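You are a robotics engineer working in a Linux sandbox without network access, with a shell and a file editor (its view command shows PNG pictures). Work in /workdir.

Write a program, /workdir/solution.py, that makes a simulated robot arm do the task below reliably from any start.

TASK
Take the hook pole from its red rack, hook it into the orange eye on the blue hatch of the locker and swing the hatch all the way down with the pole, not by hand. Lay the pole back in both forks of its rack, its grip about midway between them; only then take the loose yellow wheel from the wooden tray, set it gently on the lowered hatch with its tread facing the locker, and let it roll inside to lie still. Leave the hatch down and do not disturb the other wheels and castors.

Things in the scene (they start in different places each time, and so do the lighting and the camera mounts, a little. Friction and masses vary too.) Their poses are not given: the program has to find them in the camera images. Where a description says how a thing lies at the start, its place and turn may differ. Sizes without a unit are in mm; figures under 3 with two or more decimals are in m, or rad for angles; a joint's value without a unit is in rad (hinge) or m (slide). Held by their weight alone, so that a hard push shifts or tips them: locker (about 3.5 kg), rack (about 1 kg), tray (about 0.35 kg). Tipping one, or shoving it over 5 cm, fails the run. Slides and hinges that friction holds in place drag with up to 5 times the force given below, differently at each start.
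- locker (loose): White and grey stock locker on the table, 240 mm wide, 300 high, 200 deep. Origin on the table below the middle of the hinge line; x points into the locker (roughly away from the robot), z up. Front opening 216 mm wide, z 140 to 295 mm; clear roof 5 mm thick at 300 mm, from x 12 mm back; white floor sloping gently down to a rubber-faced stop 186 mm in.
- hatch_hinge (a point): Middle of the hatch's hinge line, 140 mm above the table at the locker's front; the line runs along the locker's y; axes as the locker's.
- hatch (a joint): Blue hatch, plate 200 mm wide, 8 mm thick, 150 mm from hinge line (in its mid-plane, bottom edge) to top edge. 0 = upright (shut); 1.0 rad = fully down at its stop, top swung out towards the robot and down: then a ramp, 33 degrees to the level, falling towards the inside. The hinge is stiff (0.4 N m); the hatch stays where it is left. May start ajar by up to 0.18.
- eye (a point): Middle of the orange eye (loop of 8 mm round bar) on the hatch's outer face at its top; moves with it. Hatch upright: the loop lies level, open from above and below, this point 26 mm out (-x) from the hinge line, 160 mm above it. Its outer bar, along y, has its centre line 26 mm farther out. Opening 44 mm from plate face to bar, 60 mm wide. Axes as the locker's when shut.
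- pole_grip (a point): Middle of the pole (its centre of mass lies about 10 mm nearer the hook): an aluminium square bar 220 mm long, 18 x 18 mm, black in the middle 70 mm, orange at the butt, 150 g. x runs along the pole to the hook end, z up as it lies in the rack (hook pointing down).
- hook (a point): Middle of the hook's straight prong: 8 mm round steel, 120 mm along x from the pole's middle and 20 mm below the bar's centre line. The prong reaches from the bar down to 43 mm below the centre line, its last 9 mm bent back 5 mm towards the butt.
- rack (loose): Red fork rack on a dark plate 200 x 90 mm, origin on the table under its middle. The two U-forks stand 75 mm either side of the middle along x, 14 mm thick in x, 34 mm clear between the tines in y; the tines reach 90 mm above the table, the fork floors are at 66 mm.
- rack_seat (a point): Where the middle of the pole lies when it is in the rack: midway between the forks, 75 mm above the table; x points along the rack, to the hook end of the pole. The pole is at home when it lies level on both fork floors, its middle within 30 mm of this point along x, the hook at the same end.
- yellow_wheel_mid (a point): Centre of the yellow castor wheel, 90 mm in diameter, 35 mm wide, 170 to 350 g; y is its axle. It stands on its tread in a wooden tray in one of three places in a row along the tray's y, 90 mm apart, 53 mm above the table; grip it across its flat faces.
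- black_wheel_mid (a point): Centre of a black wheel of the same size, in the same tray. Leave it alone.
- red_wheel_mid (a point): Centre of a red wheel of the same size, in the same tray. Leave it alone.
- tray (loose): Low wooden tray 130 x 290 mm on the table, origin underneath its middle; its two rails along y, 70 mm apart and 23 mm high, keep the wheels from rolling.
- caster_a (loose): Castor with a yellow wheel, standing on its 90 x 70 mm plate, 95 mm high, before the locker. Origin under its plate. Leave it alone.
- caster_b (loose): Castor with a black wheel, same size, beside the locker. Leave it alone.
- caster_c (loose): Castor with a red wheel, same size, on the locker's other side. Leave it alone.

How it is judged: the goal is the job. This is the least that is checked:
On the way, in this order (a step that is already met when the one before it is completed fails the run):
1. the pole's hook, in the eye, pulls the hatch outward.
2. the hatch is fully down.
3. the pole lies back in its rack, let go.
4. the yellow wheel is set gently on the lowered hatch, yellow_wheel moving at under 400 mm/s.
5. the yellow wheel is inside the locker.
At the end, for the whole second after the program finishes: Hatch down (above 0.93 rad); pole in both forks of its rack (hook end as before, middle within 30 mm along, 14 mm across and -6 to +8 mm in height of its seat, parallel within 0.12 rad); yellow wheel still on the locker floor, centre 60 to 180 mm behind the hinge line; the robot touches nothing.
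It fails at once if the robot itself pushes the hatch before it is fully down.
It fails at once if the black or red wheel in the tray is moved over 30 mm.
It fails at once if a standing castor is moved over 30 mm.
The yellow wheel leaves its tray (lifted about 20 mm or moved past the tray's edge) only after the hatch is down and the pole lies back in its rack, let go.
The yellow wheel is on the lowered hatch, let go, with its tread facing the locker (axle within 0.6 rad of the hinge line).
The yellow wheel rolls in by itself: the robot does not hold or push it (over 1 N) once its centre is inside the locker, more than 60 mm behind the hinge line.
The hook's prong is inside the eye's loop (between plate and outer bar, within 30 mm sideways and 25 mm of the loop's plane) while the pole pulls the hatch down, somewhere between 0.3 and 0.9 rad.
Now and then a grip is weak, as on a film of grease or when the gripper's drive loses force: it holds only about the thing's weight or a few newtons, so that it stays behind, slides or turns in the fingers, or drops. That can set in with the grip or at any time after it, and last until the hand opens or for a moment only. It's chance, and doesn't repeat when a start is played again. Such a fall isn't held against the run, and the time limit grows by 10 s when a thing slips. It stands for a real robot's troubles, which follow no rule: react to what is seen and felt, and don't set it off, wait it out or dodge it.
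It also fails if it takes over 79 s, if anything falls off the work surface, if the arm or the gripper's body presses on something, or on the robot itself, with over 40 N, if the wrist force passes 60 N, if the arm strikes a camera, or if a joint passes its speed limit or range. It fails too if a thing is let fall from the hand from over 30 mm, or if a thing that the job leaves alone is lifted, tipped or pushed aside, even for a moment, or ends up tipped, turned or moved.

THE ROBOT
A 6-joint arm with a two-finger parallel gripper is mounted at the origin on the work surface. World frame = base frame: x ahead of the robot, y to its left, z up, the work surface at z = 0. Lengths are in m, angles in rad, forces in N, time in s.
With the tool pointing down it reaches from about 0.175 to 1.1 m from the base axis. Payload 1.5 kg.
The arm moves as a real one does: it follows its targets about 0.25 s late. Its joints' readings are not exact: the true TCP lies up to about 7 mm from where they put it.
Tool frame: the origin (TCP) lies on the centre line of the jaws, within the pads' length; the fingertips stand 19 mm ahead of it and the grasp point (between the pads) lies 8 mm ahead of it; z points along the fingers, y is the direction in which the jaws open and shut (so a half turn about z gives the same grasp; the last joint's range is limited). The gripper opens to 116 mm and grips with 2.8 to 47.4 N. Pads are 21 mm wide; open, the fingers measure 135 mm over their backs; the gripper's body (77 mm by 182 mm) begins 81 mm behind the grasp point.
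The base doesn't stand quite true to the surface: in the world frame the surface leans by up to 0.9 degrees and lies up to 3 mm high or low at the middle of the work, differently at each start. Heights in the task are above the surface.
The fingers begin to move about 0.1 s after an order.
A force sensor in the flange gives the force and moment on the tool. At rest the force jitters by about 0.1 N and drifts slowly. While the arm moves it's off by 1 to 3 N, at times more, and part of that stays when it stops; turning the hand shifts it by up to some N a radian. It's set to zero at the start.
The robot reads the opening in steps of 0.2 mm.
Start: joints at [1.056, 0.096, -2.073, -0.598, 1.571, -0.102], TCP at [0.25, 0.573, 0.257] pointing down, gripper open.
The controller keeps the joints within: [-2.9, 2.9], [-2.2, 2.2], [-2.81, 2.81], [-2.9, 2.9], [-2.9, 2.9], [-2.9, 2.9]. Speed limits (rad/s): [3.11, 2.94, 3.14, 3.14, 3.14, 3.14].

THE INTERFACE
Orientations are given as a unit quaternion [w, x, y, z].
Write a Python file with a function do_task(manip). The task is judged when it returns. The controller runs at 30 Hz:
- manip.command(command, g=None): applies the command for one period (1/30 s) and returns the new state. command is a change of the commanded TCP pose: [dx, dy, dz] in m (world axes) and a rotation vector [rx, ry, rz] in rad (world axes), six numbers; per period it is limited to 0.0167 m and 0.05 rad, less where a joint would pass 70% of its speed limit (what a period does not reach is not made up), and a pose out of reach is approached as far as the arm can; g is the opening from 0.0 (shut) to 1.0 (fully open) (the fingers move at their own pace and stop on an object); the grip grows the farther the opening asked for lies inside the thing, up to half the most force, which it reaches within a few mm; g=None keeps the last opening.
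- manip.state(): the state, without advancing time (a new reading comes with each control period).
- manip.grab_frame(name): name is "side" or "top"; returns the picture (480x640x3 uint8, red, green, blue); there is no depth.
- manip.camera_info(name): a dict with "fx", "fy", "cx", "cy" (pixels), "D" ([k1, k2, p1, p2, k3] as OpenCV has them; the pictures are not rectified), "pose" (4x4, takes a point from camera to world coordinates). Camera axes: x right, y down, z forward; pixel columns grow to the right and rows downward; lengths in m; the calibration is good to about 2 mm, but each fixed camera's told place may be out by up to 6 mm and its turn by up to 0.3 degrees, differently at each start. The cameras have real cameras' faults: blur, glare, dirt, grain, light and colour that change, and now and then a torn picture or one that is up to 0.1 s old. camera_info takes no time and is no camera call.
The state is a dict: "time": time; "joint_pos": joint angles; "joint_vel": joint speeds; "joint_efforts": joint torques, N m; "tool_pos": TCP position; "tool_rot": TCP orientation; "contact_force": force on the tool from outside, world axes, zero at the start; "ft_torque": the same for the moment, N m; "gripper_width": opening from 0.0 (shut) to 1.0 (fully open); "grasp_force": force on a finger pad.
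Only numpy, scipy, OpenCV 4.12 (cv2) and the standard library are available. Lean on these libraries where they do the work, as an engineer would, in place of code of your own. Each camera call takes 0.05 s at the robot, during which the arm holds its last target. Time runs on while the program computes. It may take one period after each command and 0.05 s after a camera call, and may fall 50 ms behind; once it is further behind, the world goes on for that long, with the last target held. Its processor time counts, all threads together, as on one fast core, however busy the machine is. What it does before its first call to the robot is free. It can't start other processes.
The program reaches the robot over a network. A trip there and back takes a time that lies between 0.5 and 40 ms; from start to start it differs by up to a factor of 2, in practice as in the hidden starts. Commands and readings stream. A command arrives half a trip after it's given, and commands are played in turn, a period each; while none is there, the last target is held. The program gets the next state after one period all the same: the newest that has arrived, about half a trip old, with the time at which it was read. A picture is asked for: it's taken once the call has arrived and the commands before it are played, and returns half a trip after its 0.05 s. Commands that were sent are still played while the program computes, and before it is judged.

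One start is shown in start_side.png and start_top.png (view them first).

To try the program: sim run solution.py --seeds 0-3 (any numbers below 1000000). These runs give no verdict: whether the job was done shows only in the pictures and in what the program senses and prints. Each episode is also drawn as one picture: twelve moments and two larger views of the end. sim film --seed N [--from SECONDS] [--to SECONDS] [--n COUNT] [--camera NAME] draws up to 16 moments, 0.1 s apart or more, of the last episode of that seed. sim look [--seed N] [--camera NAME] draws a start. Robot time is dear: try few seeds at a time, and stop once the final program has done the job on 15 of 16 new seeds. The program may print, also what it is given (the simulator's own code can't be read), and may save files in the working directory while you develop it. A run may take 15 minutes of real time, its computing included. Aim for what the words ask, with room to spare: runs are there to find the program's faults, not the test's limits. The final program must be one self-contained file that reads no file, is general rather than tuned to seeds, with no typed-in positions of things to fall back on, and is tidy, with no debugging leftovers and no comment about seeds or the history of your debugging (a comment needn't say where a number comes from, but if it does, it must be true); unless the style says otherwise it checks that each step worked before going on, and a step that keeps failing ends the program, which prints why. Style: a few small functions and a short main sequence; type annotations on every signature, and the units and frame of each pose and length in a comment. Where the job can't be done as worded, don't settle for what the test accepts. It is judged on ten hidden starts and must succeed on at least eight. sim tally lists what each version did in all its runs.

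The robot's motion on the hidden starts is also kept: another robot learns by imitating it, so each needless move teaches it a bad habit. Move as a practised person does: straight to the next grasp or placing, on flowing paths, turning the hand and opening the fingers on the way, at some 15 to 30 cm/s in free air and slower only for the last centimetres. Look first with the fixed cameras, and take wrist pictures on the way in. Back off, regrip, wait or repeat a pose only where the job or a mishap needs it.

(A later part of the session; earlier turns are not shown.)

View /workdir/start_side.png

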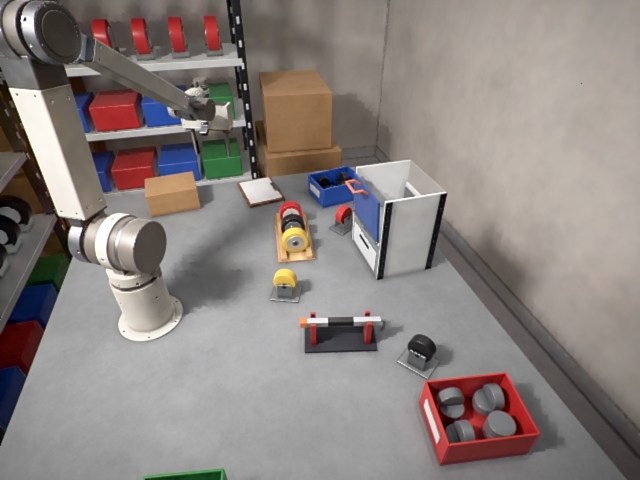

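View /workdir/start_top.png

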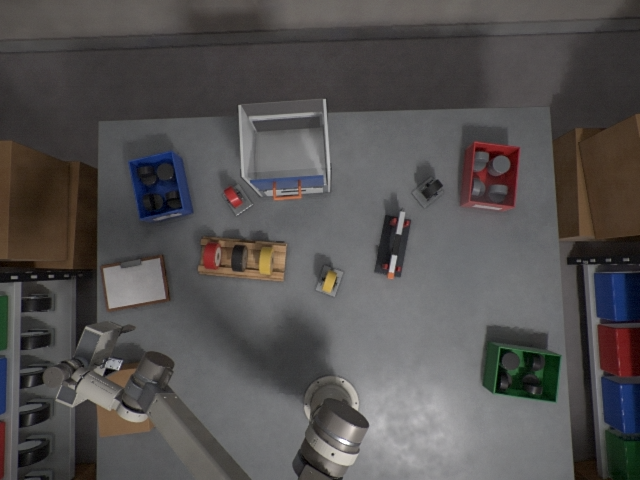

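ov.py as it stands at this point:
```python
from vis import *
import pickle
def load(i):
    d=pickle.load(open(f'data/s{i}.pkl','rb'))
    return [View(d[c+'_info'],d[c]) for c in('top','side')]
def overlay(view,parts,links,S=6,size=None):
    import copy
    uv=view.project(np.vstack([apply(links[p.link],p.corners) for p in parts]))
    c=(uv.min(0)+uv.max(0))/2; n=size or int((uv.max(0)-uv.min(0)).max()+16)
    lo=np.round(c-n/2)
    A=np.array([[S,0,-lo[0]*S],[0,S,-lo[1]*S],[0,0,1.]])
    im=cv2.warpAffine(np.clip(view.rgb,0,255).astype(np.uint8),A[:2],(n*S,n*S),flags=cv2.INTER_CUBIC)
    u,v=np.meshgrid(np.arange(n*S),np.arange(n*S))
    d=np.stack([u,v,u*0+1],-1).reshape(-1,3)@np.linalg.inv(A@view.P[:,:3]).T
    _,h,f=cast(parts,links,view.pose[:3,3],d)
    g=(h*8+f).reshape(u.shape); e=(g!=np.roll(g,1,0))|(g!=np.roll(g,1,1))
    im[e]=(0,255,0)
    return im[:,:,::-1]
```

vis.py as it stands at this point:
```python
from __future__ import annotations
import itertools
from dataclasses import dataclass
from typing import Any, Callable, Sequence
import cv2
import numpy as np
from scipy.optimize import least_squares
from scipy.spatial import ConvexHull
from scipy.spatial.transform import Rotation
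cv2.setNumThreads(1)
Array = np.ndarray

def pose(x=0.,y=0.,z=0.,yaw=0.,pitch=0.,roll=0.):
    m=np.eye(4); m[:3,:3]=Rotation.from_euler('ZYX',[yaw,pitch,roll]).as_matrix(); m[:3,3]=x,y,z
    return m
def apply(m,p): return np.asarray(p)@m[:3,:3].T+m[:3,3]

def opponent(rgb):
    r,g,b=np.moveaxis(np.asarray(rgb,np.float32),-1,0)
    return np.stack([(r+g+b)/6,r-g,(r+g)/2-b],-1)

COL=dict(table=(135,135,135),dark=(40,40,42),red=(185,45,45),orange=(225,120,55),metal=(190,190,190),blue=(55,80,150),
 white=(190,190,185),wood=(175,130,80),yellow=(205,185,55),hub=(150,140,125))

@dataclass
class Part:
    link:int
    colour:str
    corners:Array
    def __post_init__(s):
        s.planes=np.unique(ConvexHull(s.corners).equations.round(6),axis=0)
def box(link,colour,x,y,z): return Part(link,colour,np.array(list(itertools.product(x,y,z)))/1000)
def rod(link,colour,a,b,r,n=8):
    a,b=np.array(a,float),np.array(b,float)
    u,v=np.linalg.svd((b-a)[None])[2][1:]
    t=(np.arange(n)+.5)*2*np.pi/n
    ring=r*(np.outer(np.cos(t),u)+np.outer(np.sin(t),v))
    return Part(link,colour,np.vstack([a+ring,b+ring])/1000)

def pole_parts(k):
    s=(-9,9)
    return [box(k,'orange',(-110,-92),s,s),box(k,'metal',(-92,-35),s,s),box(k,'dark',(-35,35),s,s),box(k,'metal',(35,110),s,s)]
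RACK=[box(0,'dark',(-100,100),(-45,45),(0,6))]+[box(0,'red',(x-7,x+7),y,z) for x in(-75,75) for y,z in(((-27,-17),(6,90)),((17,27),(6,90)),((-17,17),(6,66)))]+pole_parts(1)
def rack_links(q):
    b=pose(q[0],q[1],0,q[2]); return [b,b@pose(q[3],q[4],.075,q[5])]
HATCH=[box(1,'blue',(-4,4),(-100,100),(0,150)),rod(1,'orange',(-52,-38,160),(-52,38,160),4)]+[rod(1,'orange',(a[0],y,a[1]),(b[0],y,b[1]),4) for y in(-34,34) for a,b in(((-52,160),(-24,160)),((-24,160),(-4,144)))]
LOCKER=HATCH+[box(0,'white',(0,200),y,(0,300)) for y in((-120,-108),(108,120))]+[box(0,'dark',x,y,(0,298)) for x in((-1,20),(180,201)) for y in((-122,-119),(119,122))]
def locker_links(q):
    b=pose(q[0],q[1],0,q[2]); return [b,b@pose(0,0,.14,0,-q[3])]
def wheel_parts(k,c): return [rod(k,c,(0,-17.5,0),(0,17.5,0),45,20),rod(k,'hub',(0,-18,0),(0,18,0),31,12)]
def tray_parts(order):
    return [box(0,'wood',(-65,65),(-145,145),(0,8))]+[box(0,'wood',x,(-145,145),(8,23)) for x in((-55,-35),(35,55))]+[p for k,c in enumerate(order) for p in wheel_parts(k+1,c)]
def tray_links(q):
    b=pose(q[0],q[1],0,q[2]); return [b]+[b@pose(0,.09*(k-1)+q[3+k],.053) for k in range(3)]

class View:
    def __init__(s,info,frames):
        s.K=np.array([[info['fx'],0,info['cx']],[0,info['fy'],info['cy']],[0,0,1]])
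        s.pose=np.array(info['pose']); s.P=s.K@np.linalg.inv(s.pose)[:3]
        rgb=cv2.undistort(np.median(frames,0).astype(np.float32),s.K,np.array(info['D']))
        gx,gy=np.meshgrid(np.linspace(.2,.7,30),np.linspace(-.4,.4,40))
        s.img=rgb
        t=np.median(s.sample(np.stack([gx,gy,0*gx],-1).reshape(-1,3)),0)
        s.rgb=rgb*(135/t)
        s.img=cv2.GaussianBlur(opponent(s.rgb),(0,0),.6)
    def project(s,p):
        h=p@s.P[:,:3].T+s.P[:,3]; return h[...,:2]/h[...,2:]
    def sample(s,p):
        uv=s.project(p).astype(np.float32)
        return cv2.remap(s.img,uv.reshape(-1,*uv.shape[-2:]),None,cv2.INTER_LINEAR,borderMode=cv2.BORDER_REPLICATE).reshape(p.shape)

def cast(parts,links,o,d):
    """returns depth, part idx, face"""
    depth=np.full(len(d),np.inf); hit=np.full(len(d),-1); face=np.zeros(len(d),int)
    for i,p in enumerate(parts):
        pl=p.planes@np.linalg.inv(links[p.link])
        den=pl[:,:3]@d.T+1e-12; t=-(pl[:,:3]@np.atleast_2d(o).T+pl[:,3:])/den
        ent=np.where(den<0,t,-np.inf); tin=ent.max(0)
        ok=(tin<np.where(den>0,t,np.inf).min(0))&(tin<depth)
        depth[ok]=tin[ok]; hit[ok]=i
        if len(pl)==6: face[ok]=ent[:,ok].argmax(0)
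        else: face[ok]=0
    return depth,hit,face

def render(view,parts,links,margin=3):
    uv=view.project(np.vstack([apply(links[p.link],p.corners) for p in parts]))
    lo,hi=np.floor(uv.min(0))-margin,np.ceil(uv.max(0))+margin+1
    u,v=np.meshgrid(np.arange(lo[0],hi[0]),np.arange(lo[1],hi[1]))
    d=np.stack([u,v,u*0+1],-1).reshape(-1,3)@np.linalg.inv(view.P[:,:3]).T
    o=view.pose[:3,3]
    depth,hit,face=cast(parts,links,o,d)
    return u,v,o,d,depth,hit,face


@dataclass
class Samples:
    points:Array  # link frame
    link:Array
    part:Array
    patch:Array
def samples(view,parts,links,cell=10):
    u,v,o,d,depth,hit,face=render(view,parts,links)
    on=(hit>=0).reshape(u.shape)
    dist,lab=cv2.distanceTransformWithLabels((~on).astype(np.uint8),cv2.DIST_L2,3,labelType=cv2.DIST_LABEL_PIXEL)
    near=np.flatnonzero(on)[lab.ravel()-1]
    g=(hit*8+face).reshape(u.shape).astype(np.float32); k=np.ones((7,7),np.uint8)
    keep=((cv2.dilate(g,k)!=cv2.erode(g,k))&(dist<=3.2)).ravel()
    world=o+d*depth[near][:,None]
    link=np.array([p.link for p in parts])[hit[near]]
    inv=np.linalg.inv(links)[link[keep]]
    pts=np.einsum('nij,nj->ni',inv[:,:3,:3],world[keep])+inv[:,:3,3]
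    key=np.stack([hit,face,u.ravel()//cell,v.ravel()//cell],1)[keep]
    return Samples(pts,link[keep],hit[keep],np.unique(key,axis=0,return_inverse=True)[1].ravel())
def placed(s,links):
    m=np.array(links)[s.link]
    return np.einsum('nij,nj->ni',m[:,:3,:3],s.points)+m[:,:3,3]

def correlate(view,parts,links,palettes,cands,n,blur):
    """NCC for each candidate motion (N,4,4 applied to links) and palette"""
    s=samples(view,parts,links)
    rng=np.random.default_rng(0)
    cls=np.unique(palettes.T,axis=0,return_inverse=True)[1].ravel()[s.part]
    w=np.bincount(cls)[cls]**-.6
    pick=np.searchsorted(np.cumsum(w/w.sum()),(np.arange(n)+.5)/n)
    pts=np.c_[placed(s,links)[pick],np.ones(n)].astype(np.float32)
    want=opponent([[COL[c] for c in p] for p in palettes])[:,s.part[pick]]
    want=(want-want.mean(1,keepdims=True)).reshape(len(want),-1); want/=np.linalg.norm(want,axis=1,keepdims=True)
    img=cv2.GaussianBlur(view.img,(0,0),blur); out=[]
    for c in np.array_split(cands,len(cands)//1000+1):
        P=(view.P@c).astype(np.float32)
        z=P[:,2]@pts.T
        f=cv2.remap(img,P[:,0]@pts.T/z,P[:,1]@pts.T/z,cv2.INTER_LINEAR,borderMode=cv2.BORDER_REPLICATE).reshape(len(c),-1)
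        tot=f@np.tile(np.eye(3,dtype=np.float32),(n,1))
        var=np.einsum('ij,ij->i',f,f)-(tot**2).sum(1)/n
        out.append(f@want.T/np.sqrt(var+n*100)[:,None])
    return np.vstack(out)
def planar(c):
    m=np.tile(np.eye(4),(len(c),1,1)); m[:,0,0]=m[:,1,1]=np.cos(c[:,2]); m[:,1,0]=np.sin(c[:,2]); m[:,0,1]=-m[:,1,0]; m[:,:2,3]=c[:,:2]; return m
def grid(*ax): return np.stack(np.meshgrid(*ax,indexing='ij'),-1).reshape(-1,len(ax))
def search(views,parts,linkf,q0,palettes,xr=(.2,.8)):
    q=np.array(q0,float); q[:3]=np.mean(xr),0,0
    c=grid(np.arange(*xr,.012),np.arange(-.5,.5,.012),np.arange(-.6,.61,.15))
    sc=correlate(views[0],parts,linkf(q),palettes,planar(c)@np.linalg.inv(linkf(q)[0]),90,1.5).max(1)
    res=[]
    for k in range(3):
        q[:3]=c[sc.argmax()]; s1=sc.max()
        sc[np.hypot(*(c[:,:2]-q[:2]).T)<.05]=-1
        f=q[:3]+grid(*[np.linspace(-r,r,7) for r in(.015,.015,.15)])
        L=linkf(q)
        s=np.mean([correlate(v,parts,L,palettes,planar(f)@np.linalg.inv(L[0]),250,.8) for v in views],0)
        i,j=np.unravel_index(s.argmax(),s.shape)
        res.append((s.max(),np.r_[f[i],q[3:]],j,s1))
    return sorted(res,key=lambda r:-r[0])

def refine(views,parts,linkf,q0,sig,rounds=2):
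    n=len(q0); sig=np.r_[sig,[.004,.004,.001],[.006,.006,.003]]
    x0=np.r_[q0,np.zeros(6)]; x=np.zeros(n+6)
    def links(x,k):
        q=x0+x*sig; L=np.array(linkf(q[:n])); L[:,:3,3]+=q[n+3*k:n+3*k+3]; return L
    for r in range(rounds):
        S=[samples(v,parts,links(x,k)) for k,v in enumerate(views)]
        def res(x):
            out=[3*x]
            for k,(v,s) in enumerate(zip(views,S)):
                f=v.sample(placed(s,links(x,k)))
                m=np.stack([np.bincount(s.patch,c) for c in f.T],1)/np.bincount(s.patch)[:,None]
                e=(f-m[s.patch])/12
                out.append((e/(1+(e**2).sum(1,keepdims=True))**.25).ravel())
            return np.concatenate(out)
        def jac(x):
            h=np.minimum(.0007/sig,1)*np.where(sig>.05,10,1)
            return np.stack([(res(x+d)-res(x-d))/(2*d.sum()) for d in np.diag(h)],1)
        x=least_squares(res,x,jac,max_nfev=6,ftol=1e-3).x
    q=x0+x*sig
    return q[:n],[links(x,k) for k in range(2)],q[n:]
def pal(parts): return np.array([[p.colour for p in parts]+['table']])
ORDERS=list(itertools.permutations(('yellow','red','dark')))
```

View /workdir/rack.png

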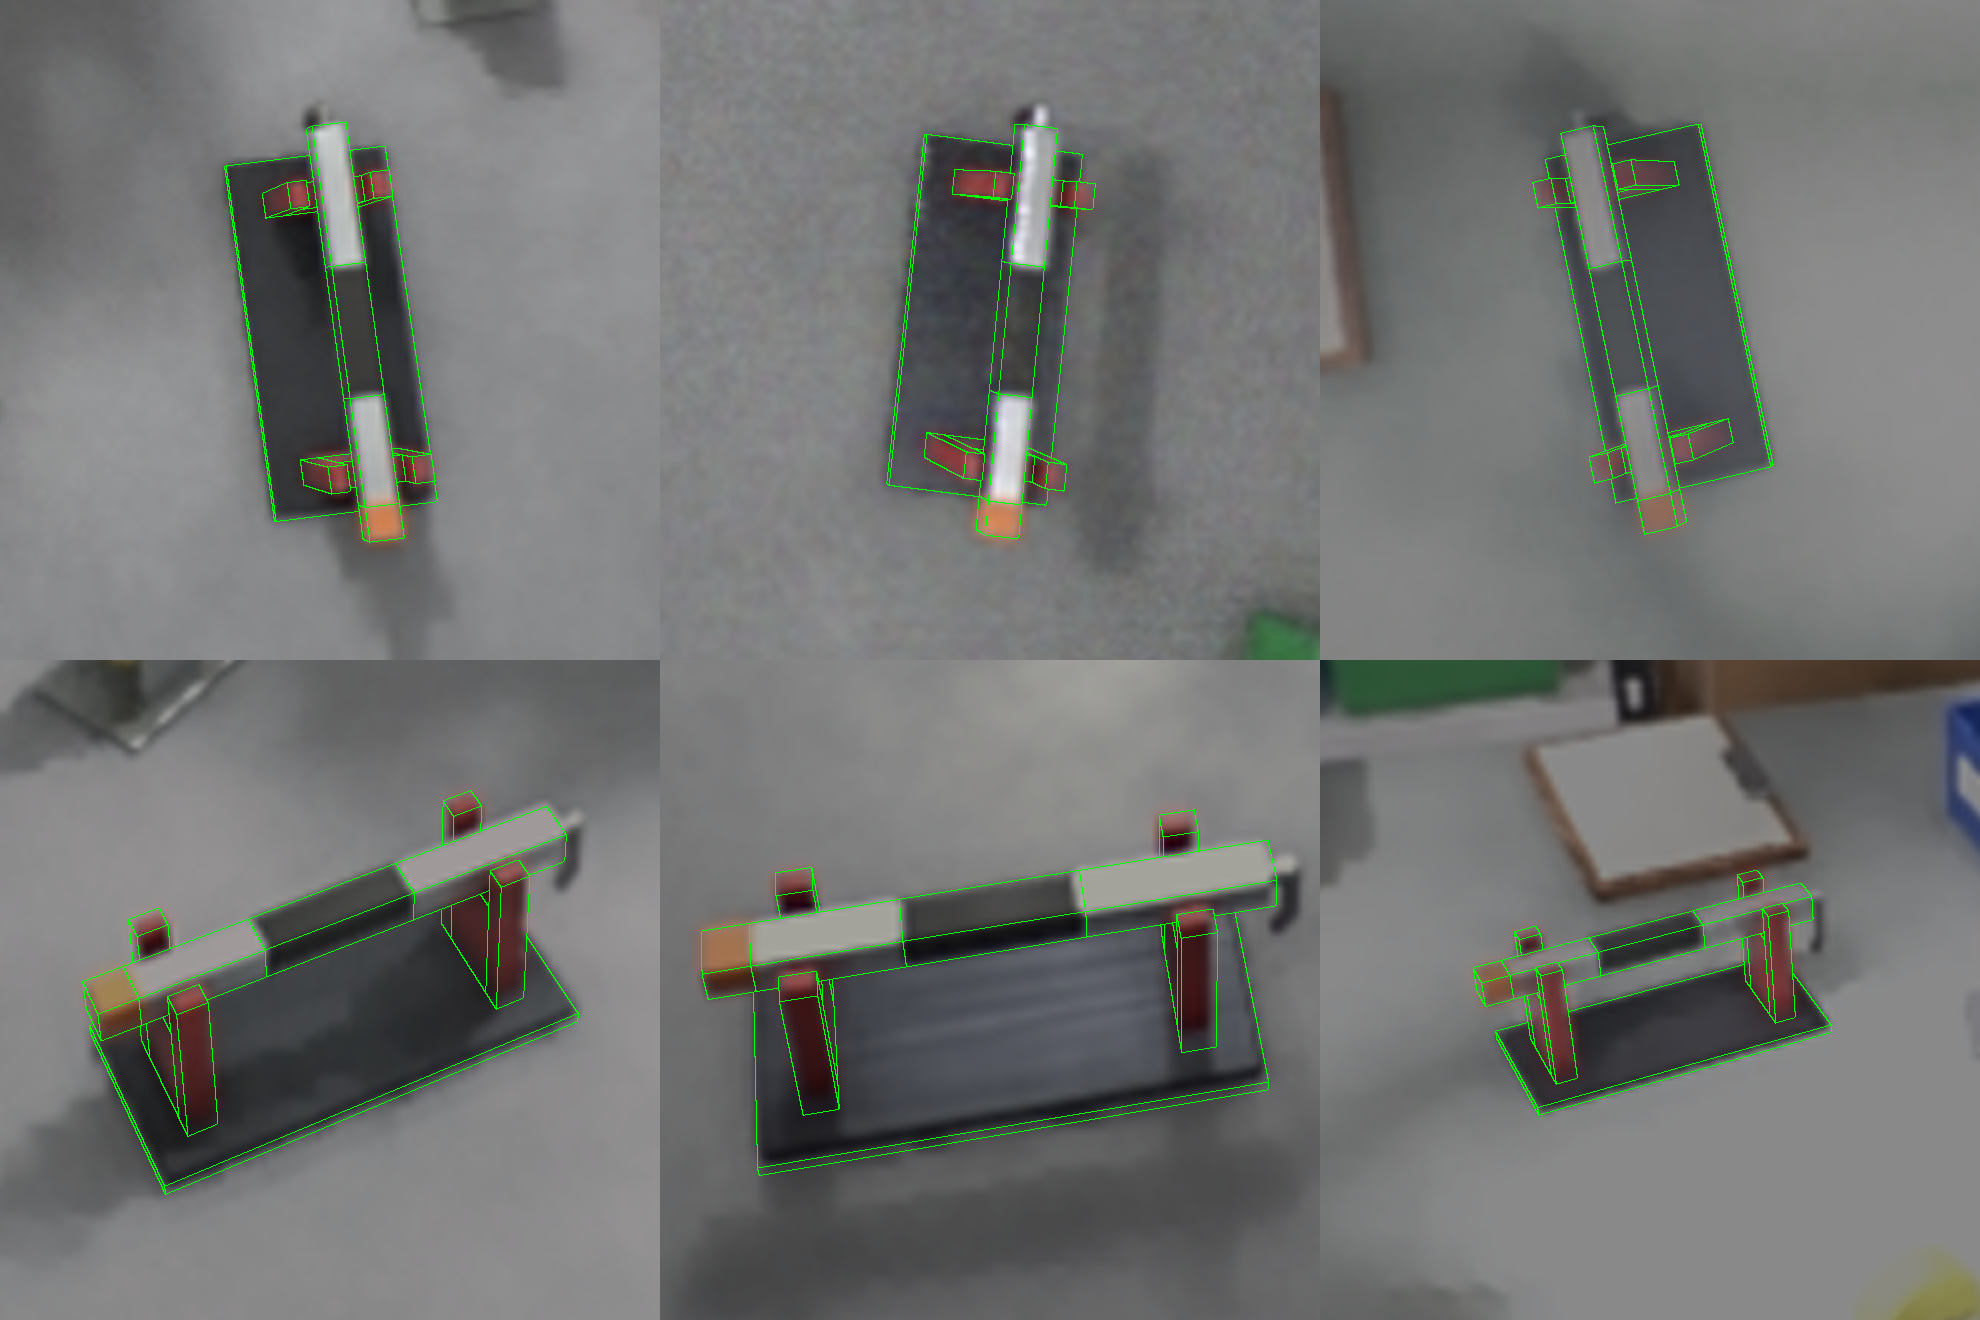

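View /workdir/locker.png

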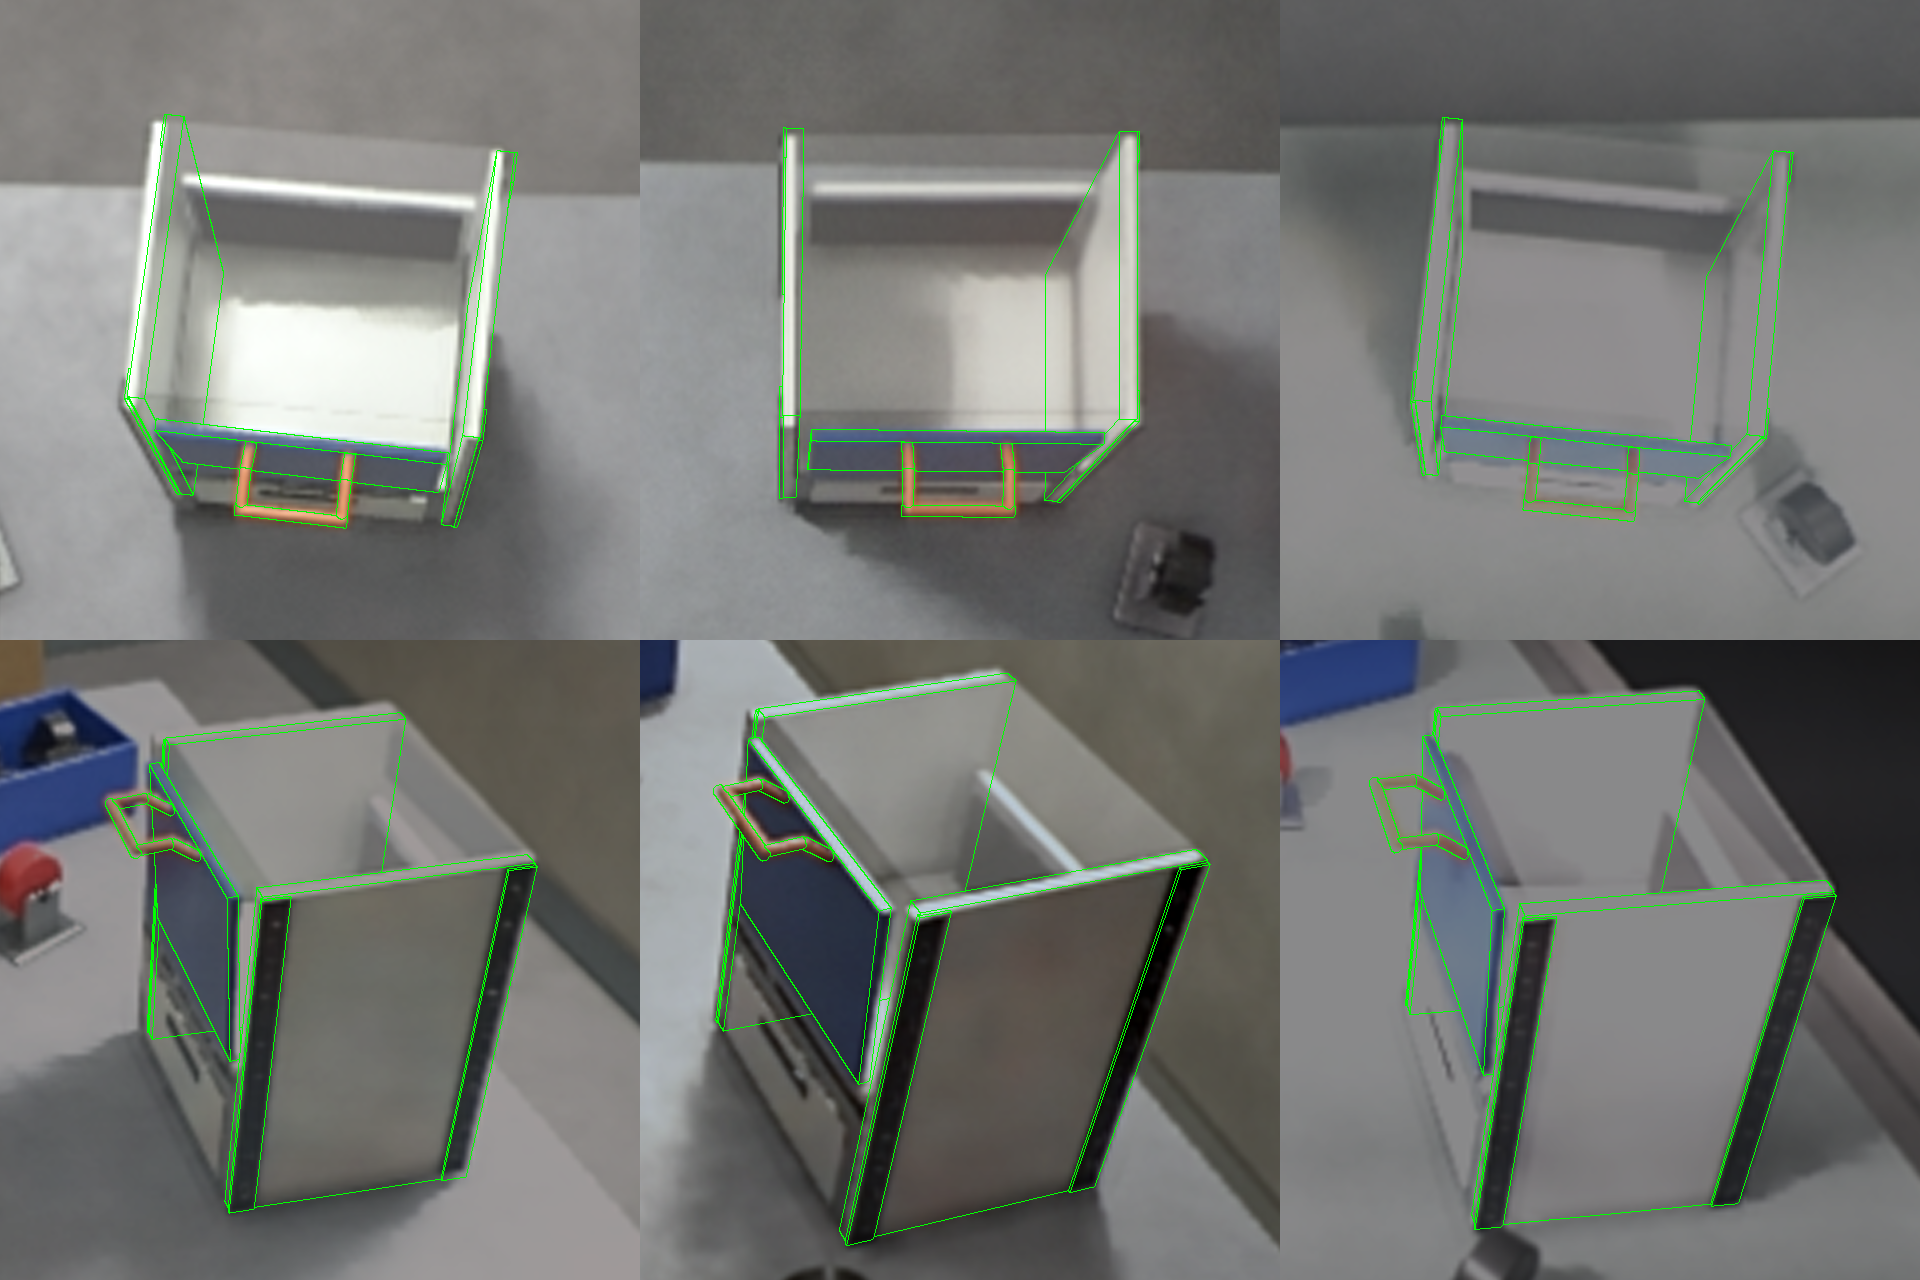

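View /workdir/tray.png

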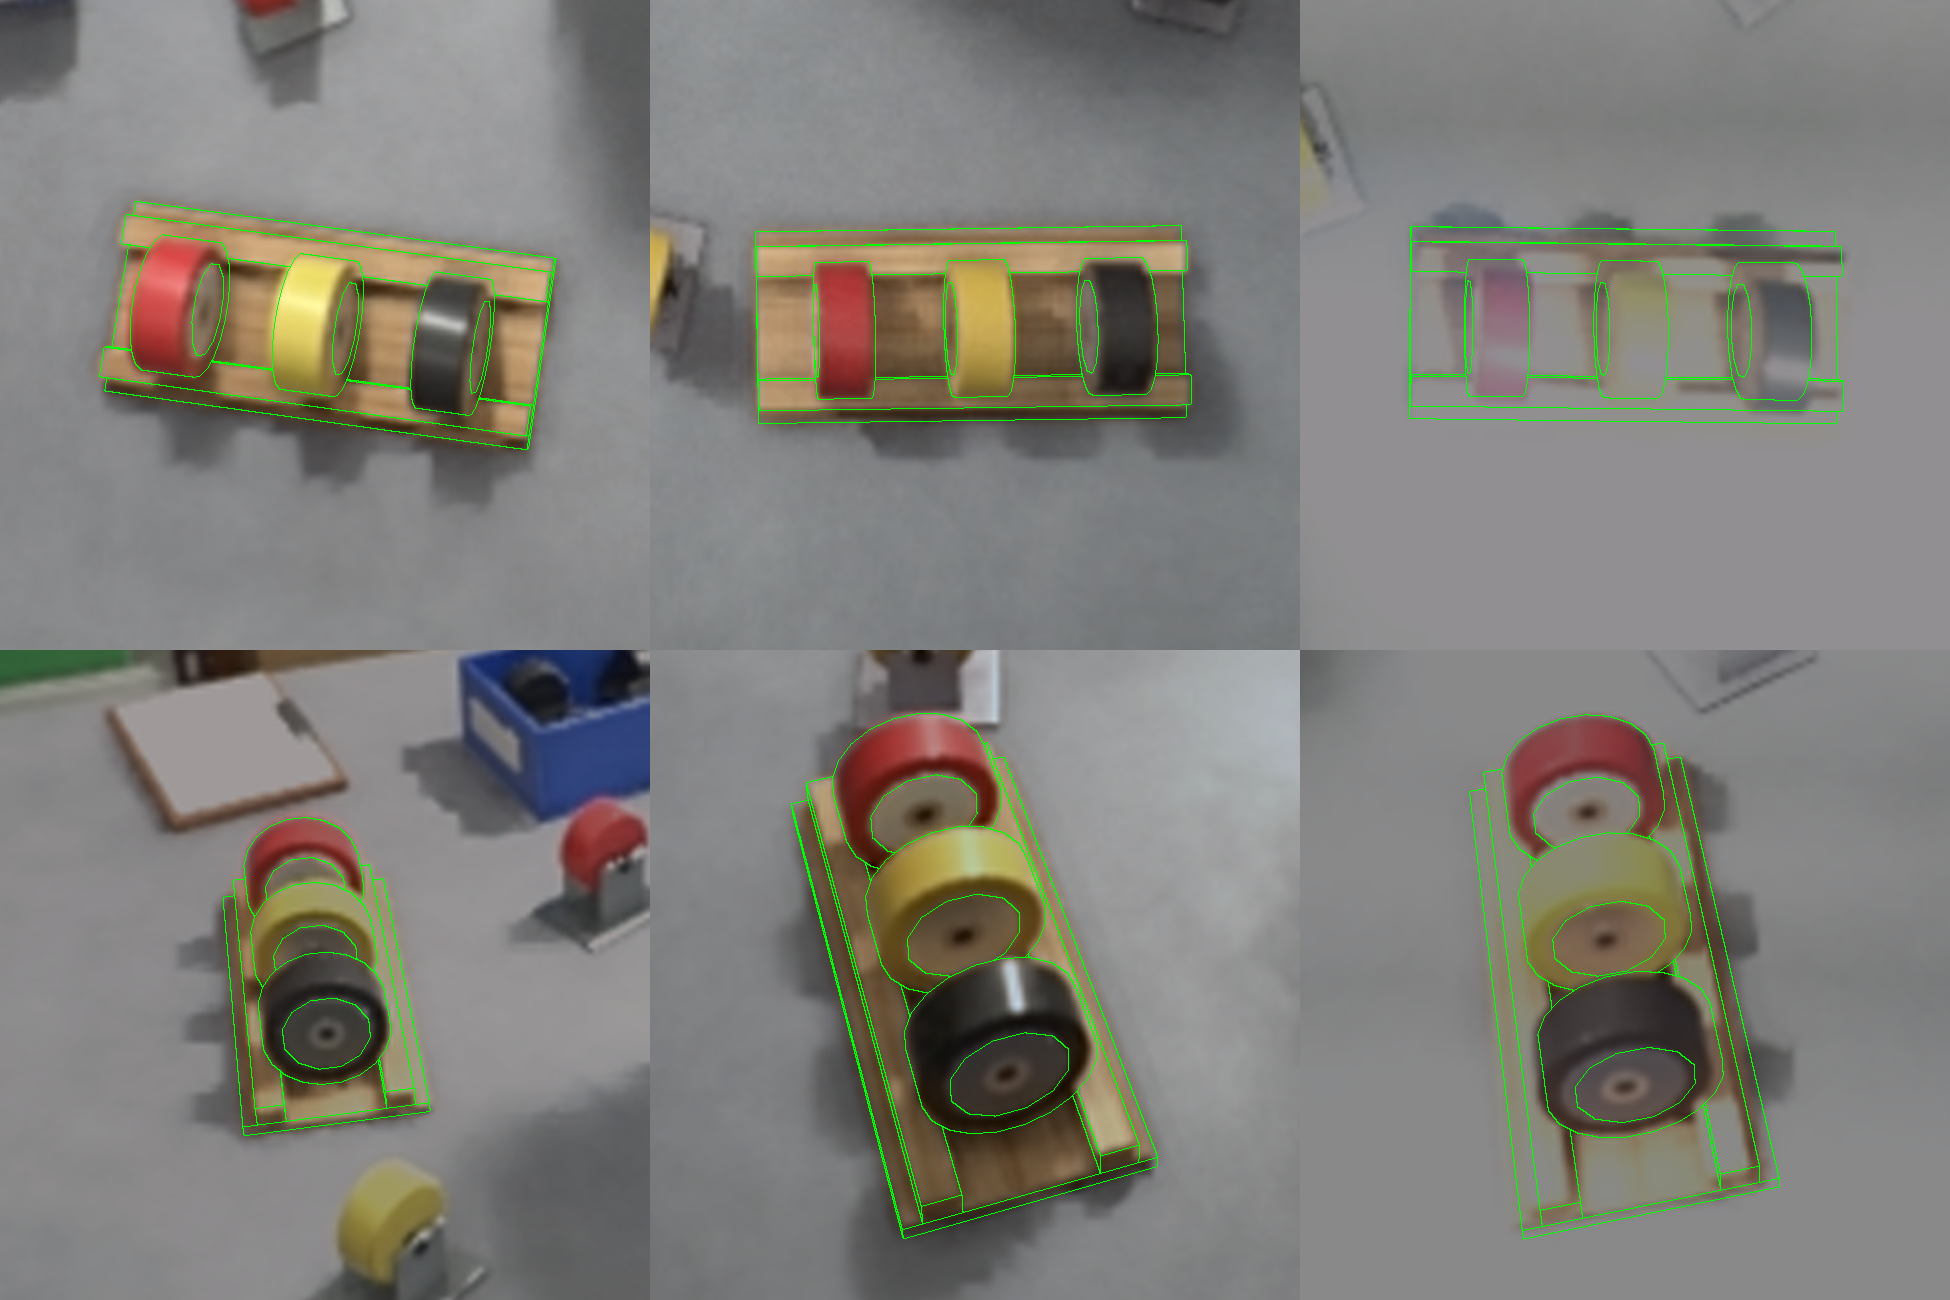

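```bash
cd /workdir; python3 - <<'E'
s=open('vis.py').read()
a=s.index('def refine'); b=s.index('def pal(')
s=s[:a]+'''
from scipy import sparse
def refine(views,parts,linkf,q0,sig,rounds=2,iters=6):
    n=len(q0); sig=np.r_[sig,[.004,.004,.001],[.006,.006,.003]]
    x0=np.r_[q0,np.zeros(6)]; x=np.zeros(n+6)
    def links(x,k):
        q=x0+x*sig; L=np.array(linkf(q[:n])); L[:,:3,3]+=q[n+3*k:n+3*k+3]; return L
    for r in range(rounds):
        T=[]
        for k,v in enumerate(views):
            s=samples(v,parts,links(x,k)); uv=v.project(placed(s,links(x,k)))
            flow=np.stack([v.project(placed(s,links(x+d,k)))-uv for d in np.eye(len(x))*.01],-1)/.01
            A=sparse.csr_matrix((np.bincount(s.patch)[s.patch]**-.5,(s.patch,np.arange(len(uv)))))
            T.append((v,uv-flow@x,flow,A))
        for it in range(iters):
            H=9*np.eye(len(x)); g=9*x
            for v,uv,flow,A in T:
                p=(uv+flow@x).astype(np.float32)[None]
                f=[cv2.remap(v.img,p+np.float32(d),None,cv2.INTER_LINEAR)[0] for d in((0,0),(.5,0),(-.5,0),(0,.5),(0,-.5))]
                J=(np.stack([f[1]-f[2],f[3]-f[4]],-1)@flow).reshape(len(uv),-1)
                J=(J-A.T@(A@J)).reshape(-1,len(x))/12; e=(f[0]-A.T@(A@f[0]))/12
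                w=np.repeat((1+(e**2).sum(1))**-.5,3)
                H+=(J.T*w)@J; g+=(J.T*w)@e.ravel()
            x=x-1.5*np.linalg.solve(H,g)
    q=x0+x*sig
    return q[:n],[links(x,k) for k in range(2)],q[n:]
'''+s[b:]
a=s.index('def render'); b=s.index('@dataclass\nclass Samples')
s=s[:a]+'''def render(view,parts,links,margin=3):
    uvs=[view.project(apply(links[p.link],p.corners)) for p in parts]
    lo,hi=np.floor(np.vstack(uvs).min(0))-margin,np.ceil(np.vstack(uvs).max(0))+margin+1
    u,v=np.meshgrid(np.arange(lo[0],hi[0]),np.arange(lo[1],hi[1]))
    d=np.stack([u,v,u*0+1],-1).reshape(-1,3)@np.linalg.inv(view.P[:,:3]).T
    o=view.pose[:3,3]
    depth=np.full(len(d),np.inf); hit=np.full(len(d),-1); face=np.zeros(len(d),int)
    for i,(p,uv) in enumerate(zip(parts,uvs)):
        m=cv2.fillConvexPoly(np.zeros(u.shape,np.uint8),cv2.convexHull(np.round(uv-lo).astype(np.int32)),1)
        idx=np.flatnonzero(cv2.dilate(m,None))
        pl=p.planes@np.linalg.inv(links[p.link])
        den=pl[:,:3]@d[idx].T+1e-12; t=-(pl@np.r_[o,1])[:,None]/den
        ent=np.where(den<0,t,-np.inf); tin=ent.max(0)
        ok=(tin<np.where(den>0,t,np.inf).min(0))&(tin<depth[idx])
        depth[idx[ok]]=tin[ok]; hit[idx[ok]]=i; face[idx[ok]]=ent[:,ok].argmax(0)*(len(pl)==6)
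    return u,v,o,d,depth,hit,face

'''+s[b:]
s=s.replace("key=np.stack([hit,face,u.ravel()//cell,v.ravel()//cell],1)[keep]","key=((g*100+u//cell)*100+v//cell).ravel()[keep]").replace("np.unique(key,axis=0,","np.unique(key,")
open('vis.py','w').write(s)
E
cat > t3.py <<'E'
from ov import *
np.set_printoptions(precision=1,suppress=True,linewidth=200)
R=pickle.load(open('R.pkl','rb'))
parts=HATCH+[box(2,'white',(-5,100),(-120,-108),(0,300)),box(3,'white',(-5,100),(108,120),(0,300)),box(4,'white',(100,200),(-120,-108),(0,300)),box(5,'white',(100,200),(108,120),(0,300)),
 box(6,'dark',(-5,18),(-122,-119),(0,298)),box(7,'dark',(178,201),(-122,-119),(0,298)),box(0,'white',(0,200),(-108,108),(0,128)),box(8,'white',(188,200),(-108,108),(128,215))]
def lf(q):
    b,h=locker_links(q); return [b,h]+[b@pose(*q[4+3*k:7+3*k]) for k in range(7)]
O=[]
for i in range(12):
    q,L,off=refine(load(i),parts,lf,np.r_[R[i]['locker'][0],np.zeros(21)],np.r_[.02,.02,.1,.1,[.01]*21],4)
    print(q[3].round(3),q[4:]*1000,off*1000); O.append(q[4:]*1000); R[i]['l']=L
print(np.median(O,0).reshape(-1,3))
cv2.imwrite('locker.png',np.hstack([np.vstack([overlay(v,parts,R[i]['l'][k],6,150) for k,v in enumerate(load(i))]) for i in (7,10)]))
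E
export OMP_NUM_THREADS=1 OPENBLAS_NUM_THREADS=1; python3 t3.py
```

View /workdir/locker.png

```text
0.152 [11.3 -2.6 -2.9 19.5  0.7  0.7  0.8 -1.1 -4.1 -2.9  0.4  9.2  6.  -4.1 -1.1  4.   2.4 -1.1 -0.5  8.5  6.8] [ 1.4 -1.3 -0.  -3.   3.1 -1.9]
0.149 [ -4.2   2.1  10.9  11.    1.5   4.3 -18.7   4.9  13.9   1.2   3.9   3.    0.5  -2.8  40.8 -13.6  -9.4  -1.7  -3.5  28.4   2.8] [-0.1  1.6 -0.1  1.  -3.5 -5.6]
0.174 [  0.1  -1.3  -5.3  -4.4   4.7 -12.8 -10.6  -0.1  -4.6  -2.6   6.5 -12.8  -1.4  -4.5  -3.5  -5.9  -3.2  -0.9  -6.6  -4.7   0.3] [ 0.6 -3.7 -0.1 -0.8  8.4 -1.2]
0.123 [  2.3   0.5  -6.5  -2.6   5.6  -5.5 -11.    0.2  -3.6   2.    3.4  -2.5  -9.4  -8.4   0.2 -14.2  -5.6 -13.7 -12.1   4.3   5.4] [ 1.  -1.9  0.  -1.6  4.1 -0.5]
0.114 [  6.8  -1.   -2.7  15.8  -0.5   8.1 -23.3  -0.8  -3.2  -5.3   0.9  -2.4   6.5  -3.4   0.1   4.7   3.7  -4.3  -1.5  -3.1   0.8] [-0.8 -1.  -0.   1.6  2.5 -1.8]
0.156 [-10.    0.3  -6.6   3.9   1.2   2.5   3.4   1.8 -11.   11.1   2.1   2.3 -10.1  -2.9  -6.4 -14.8   1.9   5.2   2.3   5.8  -1.4] [ 0.2 -4.  -0.1  0.7  9.2  2.1]
0.135 [-31.9  -8.2  -7.6  -9.1   7.5  -5.5  -3.7  -3.2 -11.2 -20.6  -7.1   7.8  -0.4   0.   -0.2   1.7  -5.1   3.2 -28.2  -8.5 -10.9] [-0.9 -1.6 -0.   2.7  3.6  0.8]
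0.133 [ -0.    0.2  -6.1  13.3   1.8   8.   10.    1.   -3.3  -4.2   7.5 -11.3  -3.7  -5.2  -2.9  -5.4   3.5  -5.6  -6.6   5.9   3.1] [ 0.1 -4.   0.2  0.1  9.   0.1]
0.17 [ 12.8  -3.7   0.1   5.3  -0.2   5.1 -19.1  -1.2   5.4   2.2   8.8  -1.8   3.6  -2.2  -1.    1.6  -1.5  -3.5  -1.5  -4.8   2.2] [ 0.6  0.3  0.1 -1.1 -0.6 -3.3]
0.158 [ -0.4  -1.8  -3.3 -19.8  -5.2   2.1  -6.6  -1.4  -4.6  -9.1   0.6  -3.3   2.1  -2.   -3.    0.8   0.8  -4.6 -13.6   7.5  -2.6] [ 4.1 -0.3 -0.2 -8.4  0.9 -1.4]
0.086 [ 9.4  0.5 -3.5 11.6  1.9  3.  -1.7  2.7 -4.9  0.1  2.8  2.3  7.7 -2.3 -1.2 -2.5 -8.4  2.7 -1.9  2.1  6.2] [-0.4 -3.8  0.   0.6  8.5 -1.3]
0.058 [  2.5   1.1  -4.1   5.2   1.7   4.8 -22.8  -0.4  -4.7  -2.8   2.1 -10.4 -10.2  -3.2  -6.9   5.4   3.8  -4.   -2.1   1.9  -2.9] [-2.3 -1.1  0.   4.9  2.4 -0.4]
[[ 1.2 -0.4 -3.8]
 [ 5.3  1.6  2.8]
 [-8.6 -0.2 -4.4]
 [-2.7  2.5 -2.1]
 [ 0.1 -3.  -1.1]
 [-0.8 -0.4 -2.6]
 [-2.8  3.2  1.5]]
```

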